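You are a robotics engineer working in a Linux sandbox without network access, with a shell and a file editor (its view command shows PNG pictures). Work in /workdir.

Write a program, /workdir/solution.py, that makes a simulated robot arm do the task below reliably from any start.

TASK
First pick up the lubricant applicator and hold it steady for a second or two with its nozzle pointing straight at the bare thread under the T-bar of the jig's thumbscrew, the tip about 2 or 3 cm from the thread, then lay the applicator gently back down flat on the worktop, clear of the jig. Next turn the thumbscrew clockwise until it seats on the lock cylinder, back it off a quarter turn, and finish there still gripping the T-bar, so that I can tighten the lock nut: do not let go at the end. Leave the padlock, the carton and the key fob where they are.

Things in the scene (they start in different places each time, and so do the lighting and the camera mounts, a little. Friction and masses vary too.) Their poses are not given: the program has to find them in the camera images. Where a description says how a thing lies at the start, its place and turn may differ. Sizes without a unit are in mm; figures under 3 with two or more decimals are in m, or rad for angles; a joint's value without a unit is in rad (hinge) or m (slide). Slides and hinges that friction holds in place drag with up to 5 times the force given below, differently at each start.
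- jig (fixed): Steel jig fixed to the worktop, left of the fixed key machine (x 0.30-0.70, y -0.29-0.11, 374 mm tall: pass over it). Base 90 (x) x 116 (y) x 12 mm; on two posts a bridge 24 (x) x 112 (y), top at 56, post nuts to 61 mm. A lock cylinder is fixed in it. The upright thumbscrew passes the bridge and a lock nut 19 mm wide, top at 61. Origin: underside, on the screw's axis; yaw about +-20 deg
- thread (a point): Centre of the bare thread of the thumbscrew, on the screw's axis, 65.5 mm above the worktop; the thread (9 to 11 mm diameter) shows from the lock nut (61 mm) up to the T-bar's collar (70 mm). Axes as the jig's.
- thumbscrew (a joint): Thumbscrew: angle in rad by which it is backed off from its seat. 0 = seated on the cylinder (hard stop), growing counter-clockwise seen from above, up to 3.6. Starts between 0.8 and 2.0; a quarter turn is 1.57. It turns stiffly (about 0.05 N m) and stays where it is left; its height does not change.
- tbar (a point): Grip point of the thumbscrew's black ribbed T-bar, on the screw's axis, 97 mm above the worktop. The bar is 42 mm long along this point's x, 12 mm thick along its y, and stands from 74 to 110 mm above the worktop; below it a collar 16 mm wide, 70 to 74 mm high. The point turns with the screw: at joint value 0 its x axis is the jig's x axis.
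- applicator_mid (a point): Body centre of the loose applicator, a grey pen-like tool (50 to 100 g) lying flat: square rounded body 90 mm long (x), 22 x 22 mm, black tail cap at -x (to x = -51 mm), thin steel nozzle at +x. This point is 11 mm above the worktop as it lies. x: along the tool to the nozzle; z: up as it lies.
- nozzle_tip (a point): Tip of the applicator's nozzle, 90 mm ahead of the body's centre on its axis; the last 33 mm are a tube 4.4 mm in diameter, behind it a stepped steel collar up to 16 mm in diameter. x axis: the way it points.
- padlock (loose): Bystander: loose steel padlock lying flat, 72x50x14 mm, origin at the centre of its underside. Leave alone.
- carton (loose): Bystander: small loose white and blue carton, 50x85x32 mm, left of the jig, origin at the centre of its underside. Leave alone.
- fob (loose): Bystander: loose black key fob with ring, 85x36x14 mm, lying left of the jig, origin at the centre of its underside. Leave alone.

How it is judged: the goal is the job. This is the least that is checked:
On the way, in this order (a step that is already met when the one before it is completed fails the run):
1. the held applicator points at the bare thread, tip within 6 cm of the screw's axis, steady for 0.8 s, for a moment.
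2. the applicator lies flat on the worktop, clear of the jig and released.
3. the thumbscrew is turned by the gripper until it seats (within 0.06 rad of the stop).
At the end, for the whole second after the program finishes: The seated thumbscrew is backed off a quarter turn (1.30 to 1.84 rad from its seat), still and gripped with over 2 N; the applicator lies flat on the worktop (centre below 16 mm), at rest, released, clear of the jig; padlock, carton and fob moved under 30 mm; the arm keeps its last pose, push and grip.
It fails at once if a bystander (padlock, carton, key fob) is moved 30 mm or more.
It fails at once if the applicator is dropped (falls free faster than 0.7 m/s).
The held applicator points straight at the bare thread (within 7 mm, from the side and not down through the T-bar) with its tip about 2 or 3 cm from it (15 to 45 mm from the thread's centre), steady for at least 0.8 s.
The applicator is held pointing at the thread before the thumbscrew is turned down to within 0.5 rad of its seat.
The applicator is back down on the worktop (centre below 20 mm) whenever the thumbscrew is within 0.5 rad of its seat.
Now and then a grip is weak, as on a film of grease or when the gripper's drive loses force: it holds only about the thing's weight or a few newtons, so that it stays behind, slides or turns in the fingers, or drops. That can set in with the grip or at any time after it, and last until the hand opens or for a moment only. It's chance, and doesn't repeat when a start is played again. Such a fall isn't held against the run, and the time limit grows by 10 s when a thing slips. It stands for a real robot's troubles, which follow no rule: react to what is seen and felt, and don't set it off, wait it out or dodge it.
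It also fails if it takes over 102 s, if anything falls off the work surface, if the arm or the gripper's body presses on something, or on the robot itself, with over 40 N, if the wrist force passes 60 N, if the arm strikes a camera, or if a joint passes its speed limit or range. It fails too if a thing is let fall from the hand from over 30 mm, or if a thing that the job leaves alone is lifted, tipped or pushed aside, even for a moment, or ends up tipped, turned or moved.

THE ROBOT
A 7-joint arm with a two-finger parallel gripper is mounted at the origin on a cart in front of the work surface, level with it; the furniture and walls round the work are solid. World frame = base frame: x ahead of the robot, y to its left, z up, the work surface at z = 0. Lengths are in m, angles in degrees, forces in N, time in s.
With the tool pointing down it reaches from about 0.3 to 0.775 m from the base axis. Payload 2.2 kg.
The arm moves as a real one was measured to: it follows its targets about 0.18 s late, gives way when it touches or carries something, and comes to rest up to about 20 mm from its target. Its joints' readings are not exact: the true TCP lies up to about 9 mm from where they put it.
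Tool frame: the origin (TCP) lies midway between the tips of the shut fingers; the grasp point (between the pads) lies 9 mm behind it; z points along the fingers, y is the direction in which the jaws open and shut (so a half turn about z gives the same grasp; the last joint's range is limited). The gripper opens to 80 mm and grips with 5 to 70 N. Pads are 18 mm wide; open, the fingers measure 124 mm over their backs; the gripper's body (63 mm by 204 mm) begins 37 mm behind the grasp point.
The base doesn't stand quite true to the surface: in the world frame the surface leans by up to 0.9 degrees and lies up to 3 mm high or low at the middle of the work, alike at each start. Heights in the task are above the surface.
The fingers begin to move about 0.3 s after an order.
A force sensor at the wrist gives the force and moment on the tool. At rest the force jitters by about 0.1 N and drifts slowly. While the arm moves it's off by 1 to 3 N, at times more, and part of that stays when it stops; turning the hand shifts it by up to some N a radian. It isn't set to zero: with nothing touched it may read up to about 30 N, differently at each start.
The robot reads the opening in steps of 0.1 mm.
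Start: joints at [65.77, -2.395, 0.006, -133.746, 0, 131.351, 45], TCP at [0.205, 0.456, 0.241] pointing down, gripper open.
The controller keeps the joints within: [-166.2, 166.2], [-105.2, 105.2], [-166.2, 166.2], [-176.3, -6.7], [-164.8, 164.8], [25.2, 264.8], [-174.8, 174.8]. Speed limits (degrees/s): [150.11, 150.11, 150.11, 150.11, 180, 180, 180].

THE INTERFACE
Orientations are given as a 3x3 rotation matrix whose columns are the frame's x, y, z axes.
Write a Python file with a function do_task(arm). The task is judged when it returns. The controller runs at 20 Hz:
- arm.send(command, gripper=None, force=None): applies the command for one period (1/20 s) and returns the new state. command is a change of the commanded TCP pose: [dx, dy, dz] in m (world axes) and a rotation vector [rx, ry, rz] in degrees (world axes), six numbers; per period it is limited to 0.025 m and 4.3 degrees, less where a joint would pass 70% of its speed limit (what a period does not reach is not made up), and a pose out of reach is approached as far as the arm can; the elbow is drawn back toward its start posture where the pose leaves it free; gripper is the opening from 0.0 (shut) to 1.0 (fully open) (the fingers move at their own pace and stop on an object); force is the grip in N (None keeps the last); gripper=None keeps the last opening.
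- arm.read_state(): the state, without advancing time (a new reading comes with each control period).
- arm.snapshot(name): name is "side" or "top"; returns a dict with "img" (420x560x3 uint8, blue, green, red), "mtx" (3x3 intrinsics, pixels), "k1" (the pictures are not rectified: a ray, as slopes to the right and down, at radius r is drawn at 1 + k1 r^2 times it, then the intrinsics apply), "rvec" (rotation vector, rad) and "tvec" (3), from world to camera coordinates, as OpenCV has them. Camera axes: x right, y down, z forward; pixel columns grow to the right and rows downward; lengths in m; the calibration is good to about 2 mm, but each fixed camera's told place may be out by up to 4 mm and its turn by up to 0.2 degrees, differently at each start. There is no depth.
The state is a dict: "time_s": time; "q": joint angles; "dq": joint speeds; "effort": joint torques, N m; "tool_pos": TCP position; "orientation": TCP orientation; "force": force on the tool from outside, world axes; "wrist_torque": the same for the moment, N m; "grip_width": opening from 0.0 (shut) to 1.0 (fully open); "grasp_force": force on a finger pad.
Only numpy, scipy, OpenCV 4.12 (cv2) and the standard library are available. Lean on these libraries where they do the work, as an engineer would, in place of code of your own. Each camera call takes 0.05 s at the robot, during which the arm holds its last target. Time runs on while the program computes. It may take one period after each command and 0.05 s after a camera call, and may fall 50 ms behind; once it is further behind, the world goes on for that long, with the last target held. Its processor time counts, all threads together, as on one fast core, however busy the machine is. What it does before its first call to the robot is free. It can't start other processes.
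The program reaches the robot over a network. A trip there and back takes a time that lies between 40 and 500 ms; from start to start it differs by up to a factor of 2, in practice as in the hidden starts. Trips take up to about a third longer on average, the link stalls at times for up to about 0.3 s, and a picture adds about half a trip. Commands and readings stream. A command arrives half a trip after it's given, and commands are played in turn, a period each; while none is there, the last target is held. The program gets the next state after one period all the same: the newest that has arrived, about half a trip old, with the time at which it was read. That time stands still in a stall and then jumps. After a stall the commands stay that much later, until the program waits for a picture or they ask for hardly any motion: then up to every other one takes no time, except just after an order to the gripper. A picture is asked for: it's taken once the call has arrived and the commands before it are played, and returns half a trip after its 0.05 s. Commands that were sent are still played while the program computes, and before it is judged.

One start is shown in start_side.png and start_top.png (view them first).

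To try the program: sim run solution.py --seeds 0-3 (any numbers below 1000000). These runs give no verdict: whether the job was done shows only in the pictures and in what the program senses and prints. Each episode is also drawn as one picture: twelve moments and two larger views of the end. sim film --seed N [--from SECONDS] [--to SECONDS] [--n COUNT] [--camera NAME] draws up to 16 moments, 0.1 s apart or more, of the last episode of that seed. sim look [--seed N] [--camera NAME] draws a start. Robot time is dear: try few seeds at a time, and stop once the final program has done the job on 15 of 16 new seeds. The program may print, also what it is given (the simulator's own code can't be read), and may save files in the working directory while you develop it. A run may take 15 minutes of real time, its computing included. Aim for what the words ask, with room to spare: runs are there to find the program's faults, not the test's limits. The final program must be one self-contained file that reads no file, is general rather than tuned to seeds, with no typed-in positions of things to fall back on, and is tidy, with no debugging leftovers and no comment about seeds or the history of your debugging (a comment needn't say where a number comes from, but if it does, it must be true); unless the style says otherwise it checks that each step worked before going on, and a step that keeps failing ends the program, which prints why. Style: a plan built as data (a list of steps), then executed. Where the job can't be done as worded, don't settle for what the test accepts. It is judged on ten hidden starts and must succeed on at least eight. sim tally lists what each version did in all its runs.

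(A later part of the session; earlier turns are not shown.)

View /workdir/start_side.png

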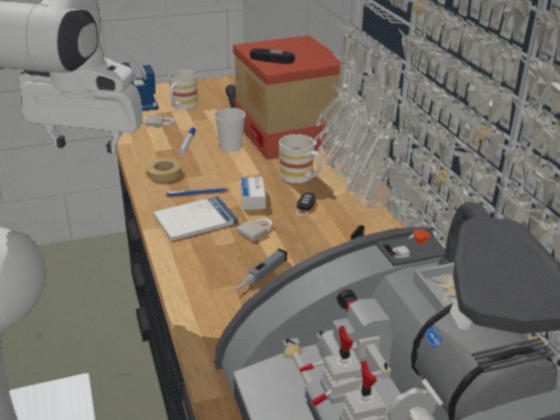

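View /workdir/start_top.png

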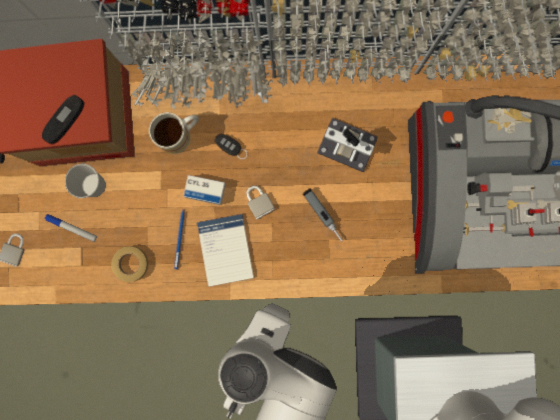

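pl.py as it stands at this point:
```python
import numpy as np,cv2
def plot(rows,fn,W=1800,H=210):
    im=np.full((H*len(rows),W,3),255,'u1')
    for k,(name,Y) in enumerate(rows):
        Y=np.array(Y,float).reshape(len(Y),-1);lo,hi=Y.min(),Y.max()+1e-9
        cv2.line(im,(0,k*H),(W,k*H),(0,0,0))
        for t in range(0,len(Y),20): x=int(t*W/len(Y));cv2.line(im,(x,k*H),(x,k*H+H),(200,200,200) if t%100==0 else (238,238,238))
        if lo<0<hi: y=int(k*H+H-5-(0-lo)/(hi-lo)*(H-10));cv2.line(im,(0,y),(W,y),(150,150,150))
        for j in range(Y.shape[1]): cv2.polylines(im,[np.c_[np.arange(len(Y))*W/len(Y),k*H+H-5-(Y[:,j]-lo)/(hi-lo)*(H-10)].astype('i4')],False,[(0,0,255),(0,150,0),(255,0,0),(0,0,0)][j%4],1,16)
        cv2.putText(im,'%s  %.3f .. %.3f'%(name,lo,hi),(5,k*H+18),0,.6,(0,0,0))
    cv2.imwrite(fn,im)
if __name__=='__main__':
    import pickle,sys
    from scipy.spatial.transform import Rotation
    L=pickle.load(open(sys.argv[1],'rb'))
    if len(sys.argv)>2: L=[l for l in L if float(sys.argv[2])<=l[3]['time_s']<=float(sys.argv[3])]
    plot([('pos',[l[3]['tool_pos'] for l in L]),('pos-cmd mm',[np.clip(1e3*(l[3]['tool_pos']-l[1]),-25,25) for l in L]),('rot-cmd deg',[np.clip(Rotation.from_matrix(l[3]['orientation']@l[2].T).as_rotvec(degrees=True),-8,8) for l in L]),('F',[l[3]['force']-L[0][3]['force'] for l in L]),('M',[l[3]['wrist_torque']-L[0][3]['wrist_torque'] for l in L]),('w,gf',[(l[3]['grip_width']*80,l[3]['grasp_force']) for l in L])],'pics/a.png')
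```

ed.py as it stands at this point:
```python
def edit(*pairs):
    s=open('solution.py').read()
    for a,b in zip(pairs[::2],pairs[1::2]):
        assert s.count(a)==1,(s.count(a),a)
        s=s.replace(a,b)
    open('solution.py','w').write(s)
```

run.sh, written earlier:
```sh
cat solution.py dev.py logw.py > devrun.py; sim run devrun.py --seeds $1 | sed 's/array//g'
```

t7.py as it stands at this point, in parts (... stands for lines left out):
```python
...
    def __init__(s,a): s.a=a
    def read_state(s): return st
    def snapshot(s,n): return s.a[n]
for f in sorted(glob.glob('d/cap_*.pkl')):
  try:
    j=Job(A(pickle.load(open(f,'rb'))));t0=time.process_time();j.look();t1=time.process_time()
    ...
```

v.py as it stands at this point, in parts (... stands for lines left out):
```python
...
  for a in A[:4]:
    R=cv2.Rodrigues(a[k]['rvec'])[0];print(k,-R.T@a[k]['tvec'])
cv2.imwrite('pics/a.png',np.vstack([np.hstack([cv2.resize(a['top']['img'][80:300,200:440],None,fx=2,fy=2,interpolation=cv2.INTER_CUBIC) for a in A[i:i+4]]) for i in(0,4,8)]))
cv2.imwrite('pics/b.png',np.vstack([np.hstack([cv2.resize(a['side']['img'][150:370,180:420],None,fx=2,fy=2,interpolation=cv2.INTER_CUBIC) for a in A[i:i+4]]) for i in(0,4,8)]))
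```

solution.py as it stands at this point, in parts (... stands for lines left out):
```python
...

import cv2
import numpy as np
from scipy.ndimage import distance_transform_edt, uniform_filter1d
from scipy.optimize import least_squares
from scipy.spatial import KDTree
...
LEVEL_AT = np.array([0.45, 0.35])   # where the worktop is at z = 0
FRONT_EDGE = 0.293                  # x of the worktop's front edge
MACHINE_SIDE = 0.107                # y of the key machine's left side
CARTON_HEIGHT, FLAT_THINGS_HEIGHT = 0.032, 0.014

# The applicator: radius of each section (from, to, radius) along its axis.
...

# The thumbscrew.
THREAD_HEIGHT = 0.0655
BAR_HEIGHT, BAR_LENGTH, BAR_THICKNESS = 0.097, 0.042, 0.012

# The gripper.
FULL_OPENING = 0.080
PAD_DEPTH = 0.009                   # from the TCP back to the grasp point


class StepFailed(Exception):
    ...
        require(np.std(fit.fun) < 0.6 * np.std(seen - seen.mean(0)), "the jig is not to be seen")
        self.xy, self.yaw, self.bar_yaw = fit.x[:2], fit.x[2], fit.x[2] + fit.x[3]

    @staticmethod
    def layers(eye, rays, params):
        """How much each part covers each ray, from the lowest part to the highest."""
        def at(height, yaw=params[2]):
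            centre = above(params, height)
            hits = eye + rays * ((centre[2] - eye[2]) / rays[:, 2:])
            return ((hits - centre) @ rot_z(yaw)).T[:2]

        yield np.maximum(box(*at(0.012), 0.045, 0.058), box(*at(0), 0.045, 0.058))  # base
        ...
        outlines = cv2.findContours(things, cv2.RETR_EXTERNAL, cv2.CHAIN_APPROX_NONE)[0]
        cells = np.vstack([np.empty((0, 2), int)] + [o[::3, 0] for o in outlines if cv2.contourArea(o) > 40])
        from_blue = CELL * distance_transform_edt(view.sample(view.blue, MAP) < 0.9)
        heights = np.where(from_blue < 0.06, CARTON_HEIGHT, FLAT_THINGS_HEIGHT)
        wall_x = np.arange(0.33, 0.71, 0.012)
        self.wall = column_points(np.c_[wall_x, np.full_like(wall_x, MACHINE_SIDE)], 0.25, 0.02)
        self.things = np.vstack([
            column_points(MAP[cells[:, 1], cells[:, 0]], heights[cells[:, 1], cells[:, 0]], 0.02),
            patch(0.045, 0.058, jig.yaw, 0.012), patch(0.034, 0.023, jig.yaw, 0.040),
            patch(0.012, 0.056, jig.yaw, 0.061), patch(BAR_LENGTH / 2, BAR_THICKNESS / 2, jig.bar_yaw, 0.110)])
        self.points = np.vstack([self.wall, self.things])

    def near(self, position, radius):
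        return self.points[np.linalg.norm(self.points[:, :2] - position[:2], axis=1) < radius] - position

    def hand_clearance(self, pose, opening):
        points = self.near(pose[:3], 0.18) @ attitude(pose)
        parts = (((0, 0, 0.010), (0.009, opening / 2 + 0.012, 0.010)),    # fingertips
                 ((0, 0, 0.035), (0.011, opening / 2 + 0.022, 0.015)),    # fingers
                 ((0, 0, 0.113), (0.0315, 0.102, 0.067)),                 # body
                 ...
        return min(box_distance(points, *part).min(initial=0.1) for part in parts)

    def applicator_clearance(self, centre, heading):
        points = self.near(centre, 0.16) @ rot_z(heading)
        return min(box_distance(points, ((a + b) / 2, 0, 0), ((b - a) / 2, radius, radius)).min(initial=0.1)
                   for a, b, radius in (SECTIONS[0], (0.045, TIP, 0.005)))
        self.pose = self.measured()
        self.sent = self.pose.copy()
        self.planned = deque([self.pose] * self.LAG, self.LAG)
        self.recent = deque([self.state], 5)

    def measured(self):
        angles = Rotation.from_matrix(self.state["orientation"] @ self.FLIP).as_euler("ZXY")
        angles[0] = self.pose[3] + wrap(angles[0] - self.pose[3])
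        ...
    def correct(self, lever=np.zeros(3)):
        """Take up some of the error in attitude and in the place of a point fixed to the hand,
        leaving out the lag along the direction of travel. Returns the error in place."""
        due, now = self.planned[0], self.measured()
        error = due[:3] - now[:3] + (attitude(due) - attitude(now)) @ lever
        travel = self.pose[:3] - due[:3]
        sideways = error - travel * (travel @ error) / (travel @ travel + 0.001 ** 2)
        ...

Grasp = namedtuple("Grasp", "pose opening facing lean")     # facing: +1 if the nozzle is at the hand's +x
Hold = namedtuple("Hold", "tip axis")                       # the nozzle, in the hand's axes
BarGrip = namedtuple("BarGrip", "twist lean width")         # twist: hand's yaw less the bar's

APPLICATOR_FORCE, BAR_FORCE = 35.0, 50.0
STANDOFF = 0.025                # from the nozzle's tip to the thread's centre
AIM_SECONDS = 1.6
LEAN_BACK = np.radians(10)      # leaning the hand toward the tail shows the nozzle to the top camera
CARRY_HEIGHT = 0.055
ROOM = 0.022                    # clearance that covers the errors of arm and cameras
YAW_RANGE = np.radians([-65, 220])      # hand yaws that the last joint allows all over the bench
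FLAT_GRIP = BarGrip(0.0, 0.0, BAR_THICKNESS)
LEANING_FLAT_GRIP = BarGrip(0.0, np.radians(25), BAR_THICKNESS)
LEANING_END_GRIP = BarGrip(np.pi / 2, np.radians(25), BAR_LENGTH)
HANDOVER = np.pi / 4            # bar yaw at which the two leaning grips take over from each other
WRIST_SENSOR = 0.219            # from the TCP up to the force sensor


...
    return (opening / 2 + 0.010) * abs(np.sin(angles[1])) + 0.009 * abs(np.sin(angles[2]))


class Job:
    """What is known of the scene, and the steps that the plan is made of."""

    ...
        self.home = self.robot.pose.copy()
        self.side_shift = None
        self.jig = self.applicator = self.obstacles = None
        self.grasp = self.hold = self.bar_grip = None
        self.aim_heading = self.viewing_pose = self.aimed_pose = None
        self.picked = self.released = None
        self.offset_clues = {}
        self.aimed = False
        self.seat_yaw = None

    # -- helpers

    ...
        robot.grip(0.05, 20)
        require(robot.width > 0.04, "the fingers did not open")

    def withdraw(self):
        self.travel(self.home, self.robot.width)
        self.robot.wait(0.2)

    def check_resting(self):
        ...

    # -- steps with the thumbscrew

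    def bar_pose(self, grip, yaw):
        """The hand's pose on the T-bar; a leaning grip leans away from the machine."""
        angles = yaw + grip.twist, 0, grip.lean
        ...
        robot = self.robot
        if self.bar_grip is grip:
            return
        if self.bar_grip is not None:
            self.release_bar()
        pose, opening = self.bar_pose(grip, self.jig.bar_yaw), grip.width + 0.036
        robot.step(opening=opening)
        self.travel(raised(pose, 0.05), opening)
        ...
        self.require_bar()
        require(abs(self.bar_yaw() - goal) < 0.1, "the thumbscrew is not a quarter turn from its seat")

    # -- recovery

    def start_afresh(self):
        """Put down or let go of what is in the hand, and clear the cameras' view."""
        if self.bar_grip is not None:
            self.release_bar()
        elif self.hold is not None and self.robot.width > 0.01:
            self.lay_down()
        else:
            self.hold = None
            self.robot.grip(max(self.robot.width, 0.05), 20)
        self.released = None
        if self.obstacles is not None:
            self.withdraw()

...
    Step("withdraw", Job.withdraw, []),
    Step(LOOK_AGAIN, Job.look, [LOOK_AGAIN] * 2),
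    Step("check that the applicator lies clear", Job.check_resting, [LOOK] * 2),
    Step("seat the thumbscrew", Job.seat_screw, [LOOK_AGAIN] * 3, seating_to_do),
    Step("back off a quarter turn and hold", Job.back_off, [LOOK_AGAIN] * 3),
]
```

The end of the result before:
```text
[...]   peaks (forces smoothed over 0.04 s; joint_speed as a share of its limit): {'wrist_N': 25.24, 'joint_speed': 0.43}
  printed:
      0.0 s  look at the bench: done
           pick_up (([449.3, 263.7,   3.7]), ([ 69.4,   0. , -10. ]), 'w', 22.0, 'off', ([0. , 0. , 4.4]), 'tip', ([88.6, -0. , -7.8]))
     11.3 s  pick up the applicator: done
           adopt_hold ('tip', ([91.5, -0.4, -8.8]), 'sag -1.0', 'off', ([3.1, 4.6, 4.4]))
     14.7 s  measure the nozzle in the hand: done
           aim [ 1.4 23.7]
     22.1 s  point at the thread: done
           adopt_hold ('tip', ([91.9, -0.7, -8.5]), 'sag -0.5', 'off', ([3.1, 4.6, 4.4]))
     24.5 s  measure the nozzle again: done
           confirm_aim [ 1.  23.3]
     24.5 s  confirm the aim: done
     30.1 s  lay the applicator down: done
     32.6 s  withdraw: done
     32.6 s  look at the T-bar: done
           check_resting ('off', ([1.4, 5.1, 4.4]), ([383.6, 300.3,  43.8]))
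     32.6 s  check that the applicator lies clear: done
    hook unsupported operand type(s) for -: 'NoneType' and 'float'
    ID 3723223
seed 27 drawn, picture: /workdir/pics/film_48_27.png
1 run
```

```bash
cd /workdir; sim film --seed 27 --from 36 --to 43.6 --n 6 --camera top;sim film --seed 27 --from 36 --to 43.6 --n 6 --camera side; ls d | grep -v cap; python3 pl.py d/L_3723223.pkl; python3 -c "
import pickle,numpy as np
L=pickle.load(open('d/L_3723223.pkl','rb'))
for l in L[-130::6]: s=l[3];print(s['time_s'],s['tool_pos'].round(3),s['q'].round(0),(s['force']-L[0][3]['force']).round(1),np.degrees(np.arctan2(s['orientation'][1,0],s['orientation'][0,0])).round(1))"
```

View /workdir/pics/film_48_27.png

View /workdir/pics/a.png

```text
picture: /workdir/pics/part_0_27.png
picture: /workdir/pics/part_1_27.png
A_3723223.pkl
L_3681833.pkl
L_3723223.pkl
R.pkl
S_3681833.pkl
S_3723223.pkl
e1.pkl
37.05 [0.652 0.304 0.143] [ 27.  41.  -3. -84.   1. 125.  -7.] [-3.7 -0.6  0.3] 76.7
37.35 [0.651 0.305 0.144] [ 27.  41.  -2. -84.   1. 124.  -7.] [-5.7 -1.   0.3] 76.7
37.5333 [0.651 0.305 0.144] [ 27.  41.  -2. -83.   1. 124.  -7.] [-7.3 -1.4  0.4] 76.6
37.95 [0.65  0.305 0.145] [ 27.  42.  -2. -83.   1. 123.  -7.] [-10.   -1.4   0.9] 76.6
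38.2333 [0.65  0.305 0.146] [ 26.  42.  -2. -82.   1. 123.  -7.] [-13.8  -1.9   3.3] 76.6
38.5417 [0.65  0.306 0.141] [ 26.  42.  -1. -82.   1. 123.  -7.] [-14.2   0.2   4.3] 76.7
38.8083 [0.649 0.306 0.131] [ 26.  43.  -1. -82.   1. 123.  -8.] [-15.4   0.6   4.2] 77.0
39.1417 [0.65  0.306 0.121] [ 26.  44.  -1. -81.   1. 123.  -8.] [-19.7   0.4   5. ] 77.1
39.45 [0.65  0.307 0.11 ] [ 26.  45.  -1. -81.   1. 124.  -8.] [-23.7  -0.5   6.2] 77.1
39.75 [0.651 0.308 0.101] [ 26.  46.  -1. -82.   1. 126.  -8.] [-24.1   0.    5.4] 77.1
40.0417 [0.652 0.308 0.089] [ 26.  47.  -1. -83.   1. 129.  -8.] [-22.    1.3   5.4] 77.0
40.325 [0.652 0.307 0.084] [ 26.  47.  -1. -83.   1. 130.  -8.] [-22.8   2.    6.2] 77.0
40.65 [0.653 0.307 0.084] [ 26.  47.  -1. -83.   1. 130.  -8.] [-22.8   3.2   3.6] 77.1
40.9417 [0.653 0.307 0.084] [ 26.  47.  -1. -83.   1. 130.  -8.] [-21.2   4.8   1.1] 77.1
41.2333 [0.653 0.306 0.084] [ 26.  47.  -1. -83.   1. 130.  -8.] [-20.2   5.4   0.1] 77.2
41.55 [0.653 0.303 0.085] [ 26.  47.  -1. -84.   1. 130.  -8.] [-20.4   5.3  -1.3] 77.0
41.8417 [0.653 0.3   0.086] [ 25.  46.  -1. -84.   1. 130.  -8.] [-19.9   4.5  -3.4] 76.8
42.15 [0.653 0.299 0.088] [ 25.  46.  -1. -84.   1. 130.  -8.] [-20.    3.9  -3.8] 76.7
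42.45 [0.653 0.297 0.09 ] [ 25.  46.  -1. -84.   1. 130.  -8.] [-20.2   3.2  -4.5] 76.6
42.7417 [0.652 0.296 0.092] [ 25.  46.  -1. -84.   1. 129.  -8.] [-20.1   2.3  -5.4] 76.5
43.0417 [0.652 0.296 0.092] [ 25.  45.  -1. -84.   1. 129.  -8.] [-19.6   1.7  -5.1] 76.5
43.325 [0.652 0.296 0.092] [ 25.  45.  -1. -84.   1. 129.  -8.] [-19.5   1.6  -5.1] 76.5
```

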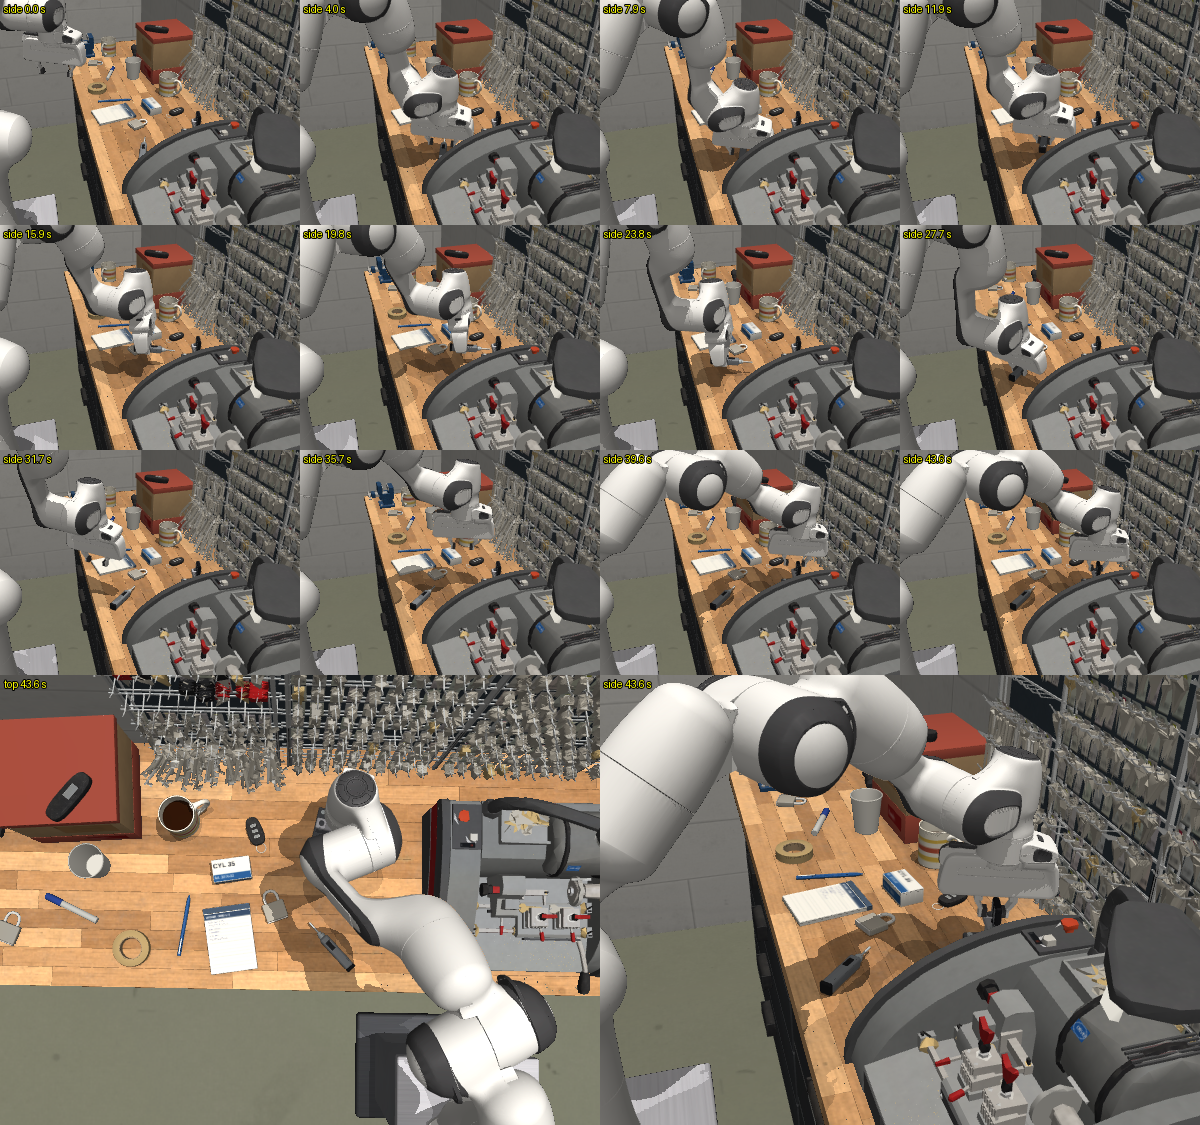

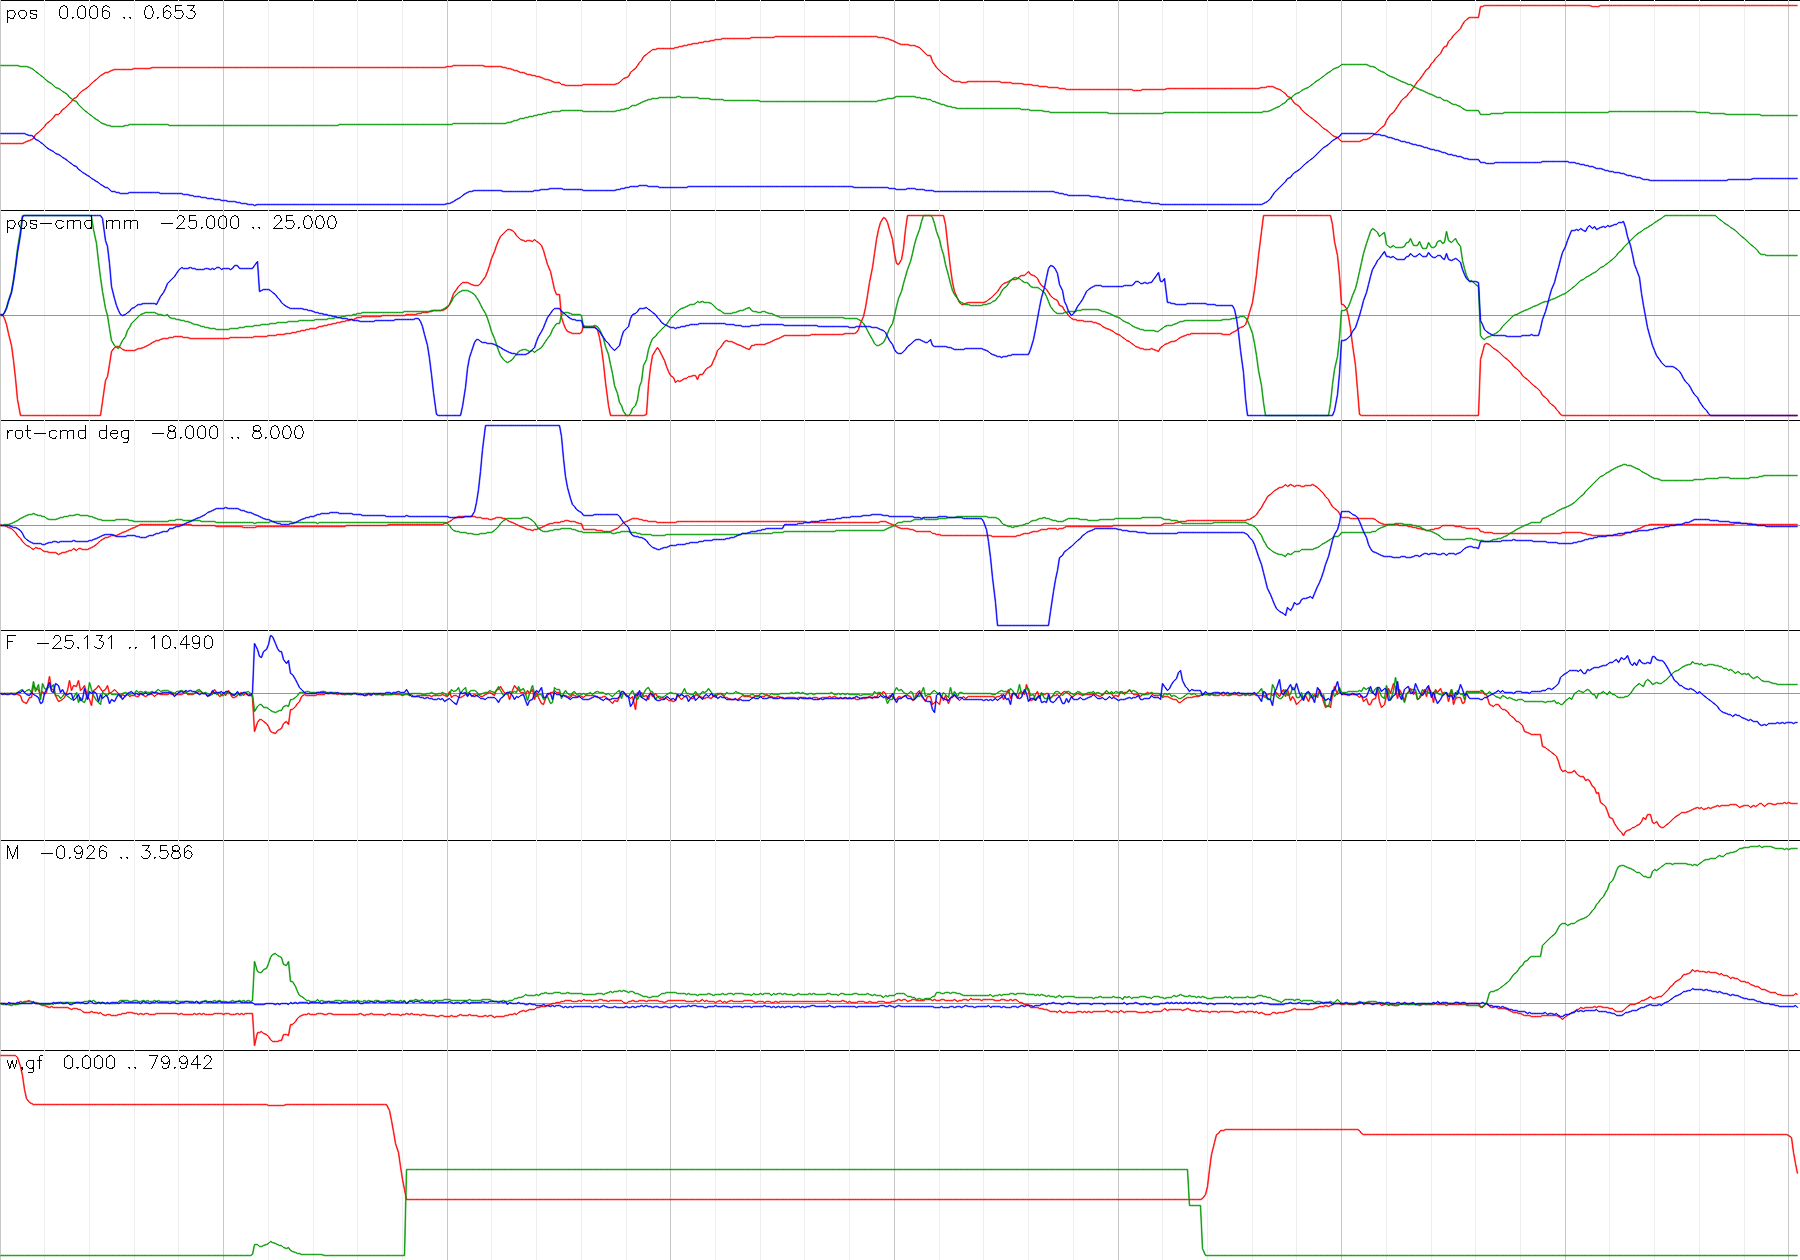

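```bash
cd /workdir; python3 - <<'E'
from ed import edit
s=open('solution.py').read()
a=s.index("    def bar_pose(self");b=s.index("    # -- recovery")
s=s[:a]+'''    def bar_pose(self, yaw, lean):
        """The hand on the T-bar, leaning about the bar toward its +y side. The tip of the finger
        on that side stays at one place on the bar; the other pad bears on the bar's top edge."""
        fingertip = above(self.jig.xy, BAR_TOP - BAR_DEPTH) + BAR_THICKNESS / 2 * rot_z(yaw)[:, 1]
        return pose_placing((0, bar_width(lean) / 2, 0), fingertip, (yaw, -lean, 0))

    def plan_turn(self):
        """For each yaw of the bar, the least lean that keeps the hand off the machine and the rack."""
        yaws = self.jig.yaw + np.arange(-0.4, 2.4, 0.1)
        leans = [max(np.radians(range(0, 33, 2)), key=lambda lean: min(
            WALL_ROOM, self.obstacles.hand_clearance(self.bar_pose(yaw, lean), 0, walls_only=True))) for yaw in yaws]
        leans = uniform_filter1d(maximum_filter1d(leans, 5), 5)
        self.turning_pose = lambda yaw: self.bar_pose(yaw, np.interp(yaw, yaws, leans))

    def bar_yaw(self):
        return self.robot.measured()[3]

    def bar_torque(self):
        lever = WRIST_SENSOR * attitude(self.robot.pose)[:, 2]
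        return (self.robot.mean("wrist_torque") + np.cross(lever, self.robot.mean("force")))[2]

    def require_bar(self):
        width = self.robot.mean("grip_width") * FULL_OPENING
        require(BAR_THICKNESS - 0.004 < width < bar_width(abs(self.robot.measured()[4])) + 0.004,
                "the T-bar is not square in the fingers")
        require(self.robot.mean("grasp_force") > BAR_FORCE / 4, "the grip on the T-bar is weak")

    def give_way(self, pose):
        """Step to `pose`, letting the screw's axis guide the hand."""
        push = dead_band(self.robot.mean("force") - self.free_force, 3.0)
        self.robot.bias[:3] += np.clip(0.0005 * push, -0.01, 0.01) * PERIOD
        self.robot.step(pose)

    def turn_bar(self, end):
        yaws = np.linspace(self.robot.pose[3], end, 20)
        for pose in self.robot.path([self.turning_pose(yaw) for yaw in yaws], 0.05, 0.45):
            self.give_way(pose)
            self.require_bar()

    def grip_bar(self):
        robot = self.robot
        self.plan_turn()
        pose = self.turning_pose(self.jig.bar_yaw)
        robot.step(opening=BAR_OPENING, force=BAR_FORCE)
        hover = raised(pose, 0.045)
        self.travel(hover + [-0.015, 0.01, 0, 0, 0, 0], BAR_OPENING)
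        robot.creep(hover, 0.04)
        robot.settle(0.004, 1.5)
        require(robot.lower_to_touch(pose[2] + 0.012, 0.035, 6) is None, "the fingers came down on the T-bar")
        robot.creep(pose, 0.03)
        robot.settle(0.002, 2)
        self.free_force = robot.mean("force")
        robot.grip(0, BAR_FORCE)
        self.require_bar()

    def seat_screw(self):
        yaw = self.jig.yaw + 0.15
        self.turn_bar(yaw)
        running = self.bar_torque()
        while self.bar_torque() < running + SEATING_TORQUE:
            self.require_bar()
            require(yaw > self.jig.yaw - 0.3, "the thumbscrew did not come to a stop")
            yaw -= 0.08 * PERIOD
            self.give_way(self.turning_pose(yaw))
        require(abs(self.bar_yaw() - self.jig.yaw) < 0.1, "the thumbscrew did not stop at its seat")
        self.seat_yaw = self.bar_yaw()

    def back_off(self):
        robot = self.robot
        goal = self.seat_yaw + np.pi / 2
        self.turn_bar(goal)
        for _ in range(24):
            robot.bias[3] += 0.04 * (robot.planned[0][3] - self.bar_yaw())
            self.give_way(robot.pose)
        robot.wait(0.8)
        self.require_bar()
        require(abs(self.bar_yaw() - goal) < 0.1, "the thumbscrew is not a quarter turn from its seat")

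'''+s[b:]
a=s.index("FLAT_GRIP = ");b=s.index("WRIST_SENSOR =")
s=s[:a]+'''WALL_ROOM = 0.014               # the same, once the hand is guided by the T-bar
BAR_DEPTH = 0.018               # how far the fingers reach down the T-bar
BAR_OPENING = 0.050
SEATING_TORQUE = 0.3            # N m more than it takes to turn the screw
'''+s[b:]
open('solution.py','w').write(s)
edit('''BarGrip = namedtuple("BarGrip", "twist lean width")         # twist: hand's yaw less the bar's
''','',
'''YAW_RANGE = np.radians([-65, 220])      # hand yaws that the last joint allows all over the bench
''','',
"35.0, 50.0","35.0, 40.0",
"BAR_HEIGHT, BAR_LENGTH, BAR_THICKNESS = 0.097,","BAR_TOP, BAR_LENGTH, BAR_THICKNESS = 0.110,",
"jig.bar_yaw, 0.110)","jig.bar_yaw, BAR_TOP)",
'''PAD_DEPTH = 0.009                   # from the TCP back to the grasp point
''','',
"distance_transform_edt, uniform","distance_transform_edt, maximum_filter1d, uniform",
'''class Job:''','''def bar_width(lean):
    """The opening of jaws that lean about the T-bar."""
    return BAR_THICKNESS * np.cos(lean) + BAR_DEPTH * np.sin(lean)


class Job:''',
"self.grasp = self.hold = self.bar_grip = None","self.grasp = self.hold = None",
"        self.seat_yaw = None\n","        self.turning_pose = self.free_force = self.seat_yaw = None\n",
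'''        if self.bar_grip is not None:
            self.release_bar()
        elif self.hold''','''        if self.hold''',
'''            self.robot.grip(max(self.robot.width, 0.05), 20)
        self.released = None
''','''            self.robot.grip(max(self.robot.width, BAR_OPENING), 20)
        self.released = None
''',
'''    def withdraw(self):
''','''    def withdraw(self):
        self.robot.move(raised(self.robot.pose, 0.045), speed=0.15)
''',
'''    Step("seat the''','''    Step("grip the T-bar", Job.grip_bar, [LOOK_AGAIN] * 3),
    Step("seat the''',
'''CARTON_HEIGHT, FLAT''','''RACK_FRONT = 0.750                  # x of the key rack's front
RACK_BULGE = (0.70, 0.44)           # x and least y of the bunches of keys that stand out from it
CARTON_HEIGHT, FLAT''',
'''        wall_x = np.arange(0.33, 0.71, 0.012)
        self.wall = column_points(np.c_[wall_x, np.full_like(wall_x, MACHINE_SIDE)], 0.25, 0.02)
''','''        machine = np.linspace((0.33, MACHINE_SIDE), (0.71, MACHINE_SIDE), 32)
        rack = np.vstack([np.linspace((RACK_FRONT, 0.05), (RACK_FRONT, RACK_BULGE[1]), 32),
                          np.linspace(RACK_BULGE, (RACK_BULGE[0], 0.60), 14)])
        self.walls = np.vstack([column_points(machine, 0.25, 0.015), column_points(rack, 0.45, 0.015)])
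''',
"np.vstack([self.wall, self.things])","np.vstack([self.walls, self.things])",
'''    def near(self, position, radius):
        return self.points[np.linalg.norm(self.points[:, :2] - position[:2], axis=1) < radius] - position

    def hand_clearance(self, pose, opening):
        points = self.near(pose[:3], 0.18) @ attitude(pose)
''','''    @staticmethod
    def near(points, position):
        return points[np.linalg.norm(points[:, :2] - position[:2], axis=1) < 0.18] - position

    def hand_clearance(self, pose, opening, walls_only=False):
        points = self.near(self.walls if walls_only else self.points, pose[:3]) @ attitude(pose)
''',
"self.near(centre, 0.16)","self.near(self.points, centre)",
'''        self.recent = deque([self.state], 5)
''','''        self.recent = deque([self.state], 5)
        self.rest_force = self.state["force"]
''',
'''        due, now = self.planned[0], self.measured()
''','''        if np.linalg.norm((self.mean("force") - self.rest_force)[:2]) > 20:
            self.bias[:3] = 0
            raise StepFailed("the hand is pressing sideways on something")
        due, now = self.planned[0], self.measured()
''')
E
cat > t9.py <<'E'
exec(open('t7.py').read().split('for f in')[0])
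for f in sorted(glob.glob('d/cap_*.pkl')):
    j=Job(A(pickle.load(open(f,'rb'))));j.side_shift=0;j.look();t=time.process_time();j.plan_turn();t=time.process_time()-t
    P=[j.turning_pose(y) for y in np.linspace(j.jig.yaw,max(j.jig.bar_yaw,j.jig.yaw+1.57),9)]
    if min(p[4] for p in P)<-.01: print(f[6:13],ids.get(f[6:13]),j.jig.xy,round(j.jig.yaw,2),[int(-np.degrees(p[4])) for p in P],round(1e3*min(j.obstacles.hand_clearance(p,0,True) for p in P)),'%.2f'%t)
E
python3 t9.py
cat > va.py <<'E'
import sys,pickle,glob
from solution import *
T=[]
for i in sys.argv[1:]:
  for a,b,sh,xy,hold,pose in pickle.load(open('d/A_%s.pkl'%i,'rb'))['aim'][-1:]:
    th=above(xy,THREAD_HEIGHT);H=attitude(pose);tip=pose[:3]+H@hold[0];ax=H@hold[1];col=[]
    for s,v in((a,View(a)),(b,View(b,sh))):
      c=np.round(v.project(th-.025*ax));k=5;im=cv2.resize(cv2.getRectSubPix(s['img'],(73,61),tuple(c)),None,fx=k,fy=k,interpolation=cv2.INTER_CUBIC)
      f=lambda p:tuple(np.round((v.project(p)-c+[36.5,30.5])*k-.5).astype(int))
      cv2.drawMarker(im,f(th),(0,0,255),0,9);
      for d in(0,.03,.06): cv2.circle(im,f(tip-d*ax),1,(0,255,0),-1)
      col.append(im)
    cv2.putText(col[0],i,(5,15),0,.5,(255,255,255));T.append(np.vstack(col))
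T+=[T[0]*0]*(-len(T)%5)
cv2.imwrite('pics/b.png',np.vstack([np.hstack(T[i:i+5]) for i in range(0,len(T),5)]))
E
sh run.sh 27; sh run.sh 38; python3 va.py 3723223 4107485; python3 pl.py d/L_4107485.pkl 30 100
```

View /workdir/pics/b.png

View /workdir/pics/a.png

```text
seed 27: stopped at 102.01 s: out of time (102.01 s, 1.53 s of it while the program computed)
  peaks (forces smoothed over 0.04 s; joint_speed as a share of its limit): {'wrist_N': 19.52, 'joint_speed': 0.43}
  printed:
      0.0 s  look at the bench: done
           pick_up (([449.3, 263.7,   3.7]), ([ 69.4,   0. , -10. ]), 'w', 22.0, 'off', ([0. , 0. , 4.4]), 'tip', ([88.6, -0. , -7.9]))
     10.7 s  pick up the applicator: done
     14.1 s  measure the nozzle in the hand: the nozzle is not where the hand should hold it
     22.2 s  look at the bench: done
           pick_up (([384.6, 297.5,   3. ]), ([ 43.3,   0. , -10. ]), 'w', 21.8, 'off', ([0., 0., 3.]), 'tip', ([88.6,  0. , -6.8]))
     32.9 s  pick up the applicator: done
     36.0 s  measure the nozzle in the hand: the nozzle is not where the hand should hold it
     44.6 s  look at the bench: done
           pick_up (([386.4, 299.8,   3. ]), ([ 42.4,   0. , -10. ]), 'w', 21.8, 'off', ([0. , 0. , 3.3]), 'tip', ([88.6,  0. , -6.8]))
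     55.7 s  pick up the applicator: done
           adopt_hold ('tip', ([93.4, -0.7, -6.6]), 'sag -0.9', 'off', ([4.9, 5.4, 3.3]))
     58.5 s  measure the nozzle in the hand: done
           aim [ 0.2 23.5]
     65.8 s  point at the thread: done
     68.3 s  measure the nozzle again: the nozzle is not where the hand should hold it
     76.4 s  look at the bench: done
           pick_up (([385.6, 301.6,   3. ]), ([ 43.5,   0. , -10. ]), 'w', 21.6, 'off', ([4.9, 5.4, 3.3]), 'tip', ([88.6, -0. , -6.8]))
     87.3 s  pick up the applicator: done
           adopt_hold ('tip', ([86.6, -0.8, -4.9]), 'sag -0.4', 'off', ([5.2, 5.7, 3.3]))
     90.2 s  measure the nozzle in the hand: done
           aim [ 2.5 22.5]
     97.7 s  point at the thread: done
           adopt_hold ('tip', ([87. , -1. , -4.7]), 'sag -0.3', 'off', ([5.2, 5.7, 3.3]))
    100.2 s  measure the nozzle again: done
           confirm_aim [ 2.4 22.2]
    100.2 s  confirm the aim: done
    ID 3723223
seed 27 drawn, picture: /workdir/pics/film_49_27.png
1 run
seed 38: stopped at 98.07 s: the program stopped with an error, or used up its computing time (98.07 s, 1.02 s of it while the program computed)
  peaks (forces smoothed over 0.04 s; joint_speed as a share of its limit): {'wrist_N': 18.27, 'joint_speed': 0.29}
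  printed:
    Traceback (most recent call last):
      File "/workdir/devrun.py", line 1015, in do_task
        try: _do(l)
             ~~~^^^
      File "/workdir/devrun.py", line 962, in do_task
        step.action(job)
        ~~~~~~~~~~~^^^^^
      File "/workdir/devrun.py", line 988, in w
        try: return o(s,*a,**k)
                    ~^^^^^^^^^^
      File "/workdir/devrun.py", line 880, in seat_screw
        self.turn_bar(yaw)
        ~~~~~~~~~~~~~^^^^^
      File "/workdir/devrun.py", line 858, in turn_bar
        for pose in self.robot.path([self.turning_pose(yaw) for yaw in yaws], 0.05, 0.45):
                                     ^^^^^^^^^^^^^^^^^
    AttributeError: 'Job' object has no attribute 'turning_pose'. Did you mean: 'aiming_pose'?
      0.0 s  look at the bench: done
           pick_up (([460.7, 246.8,   3.7]), ([39.8,  0. , 10. ]), 'w', 21.8, 'off', ([0. , 0. , 3.1]), 'tip', ([-88.6,   0. ,  -7.2]))
     11.0 s  pick up the applicator: done
           adopt_hold ('tip', ([-85.7,   0.1, -11.1]), 'sag -5.0', 'off', ([2.5, 3. , 3.1]))
     14.8 s  measure the nozzle in the hand: done
           aim [ 3.1 24.5]
     23.7 s  point at the thread: done
     26.2 s  measure the nozzle again: the nozzle is not where the hand should hold it
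     34.2 s  look at the bench: done
           pick_up (([402.6, 280.2,   3.1]), ([103.,   0.,  10.]), 'w', 21.9, 'off', ([2.5, 3. , 3.6]), 'tip', ([-88.6,  -0. ,  -7.3]))
     44.9 s  pick up the applicator: done
           adopt_hold ('tip', ([-88.6,   0.2,  -9.6]), 'sag -3.4', 'off', ([1. , 2.9, 3.6]))
     47.8 s  measure the nozzle in the hand: done
           aim [ 0.9 23.7]
     55.2 s  point at the thread: done
     57.8 s  measure the nozzle again: the nozzle is not where the hand should hold it
     65.8 s  look at the bench: done
           pick_up (([401.5, 279.1,   3.1]), ([104.,   0.,  10.]), 'w', 21.9, 'off', ([1. , 2.9, 3.6]), 'tip', ([-88.6,  -0. ,  -7.3]))
     76.7 s  pick up the applicator: done
           adopt_hold ('tip', ([-89. ,   0. ,  -9.7]), 'sag -3.0', 'off', ([1.9, 2.2, 3.6]))
     79.5 s  measure the nozzle in the hand: done
           aim [ 0.9 23.6]
     86.8 s  point at the thread: done
           adopt_hold ('tip', ([-89.4,   0. , -10. ]), 'sag -3.3', 'off', ([1.9, 2.2, 3.6]))
     89.4 s  measure the nozzle again: done
           confirm_aim [ 1.  23.2]
     89.4 s  confirm the aim: done
     95.1 s  lay the applicator down: done
     97.6 s  withdraw: done
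     97.6 s  look at the T-bar: done
           check_resting ('off', ([1. , 2.5, 3.6]), ([401.8, 280.3, 284.2]))
     97.6 s  check that the applicator lies clear: done
    hook unsupported operand type(s) for -: 'NoneType' and 'float'
    ID 4107485
seed 38 drawn, picture: /workdir/pics/film_50_38.png
1 run
Traceback (most recent call last):
  File "<stdin>", line 90, in <module>
  File "/workdir/ed.py", line 4, in edit
    assert s.count(a)==1,(s.count(a),a)
           ^^^^^^^^^^^^^
AssertionError: (2, 'CARTON_HEIGHT, FLAT')
Traceback (most recent call last):
  File "/workdir/t9.py", line 3, in <module>
    j=Job(A(pickle.load(open(f,'rb'))));j.side_shift=0;j.look();t=time.process_time();j.plan_turn();t=time.process_time()-t
                                                                                      ~~~~~~~~~~~^^
  File "/workdir/solution.py", line 832, in plan_turn
    leans = [max(np.radians(range(0, 33, 2)), key=lambda lean: min(
             ~~~^^^^^^^^^^^^^^^^^^^^^^^^^^^^^^^^^^^^^^^^^^^^^^^^^^^
  File "/workdir/solution.py", line 833, in <lambda>
    WALL_ROOM, self.obstacles.hand_clearance(self.bar_pose(yaw, lean), 0, walls_only=True))) for yaw in yaws]
                                             ~~~~~~~~~~~~~^^^^^^^^^^^
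  File "/workdir/solution.py", line 826, in bar_pose
    fingertip = above(self.jig.xy, BAR_TOP - BAR_DEPTH) + BAR_THICKNESS / 2 * rot_z(yaw)[:, 1]
                                   ^^^^^^^
NameError: name 'BAR_TOP' is not defined
```

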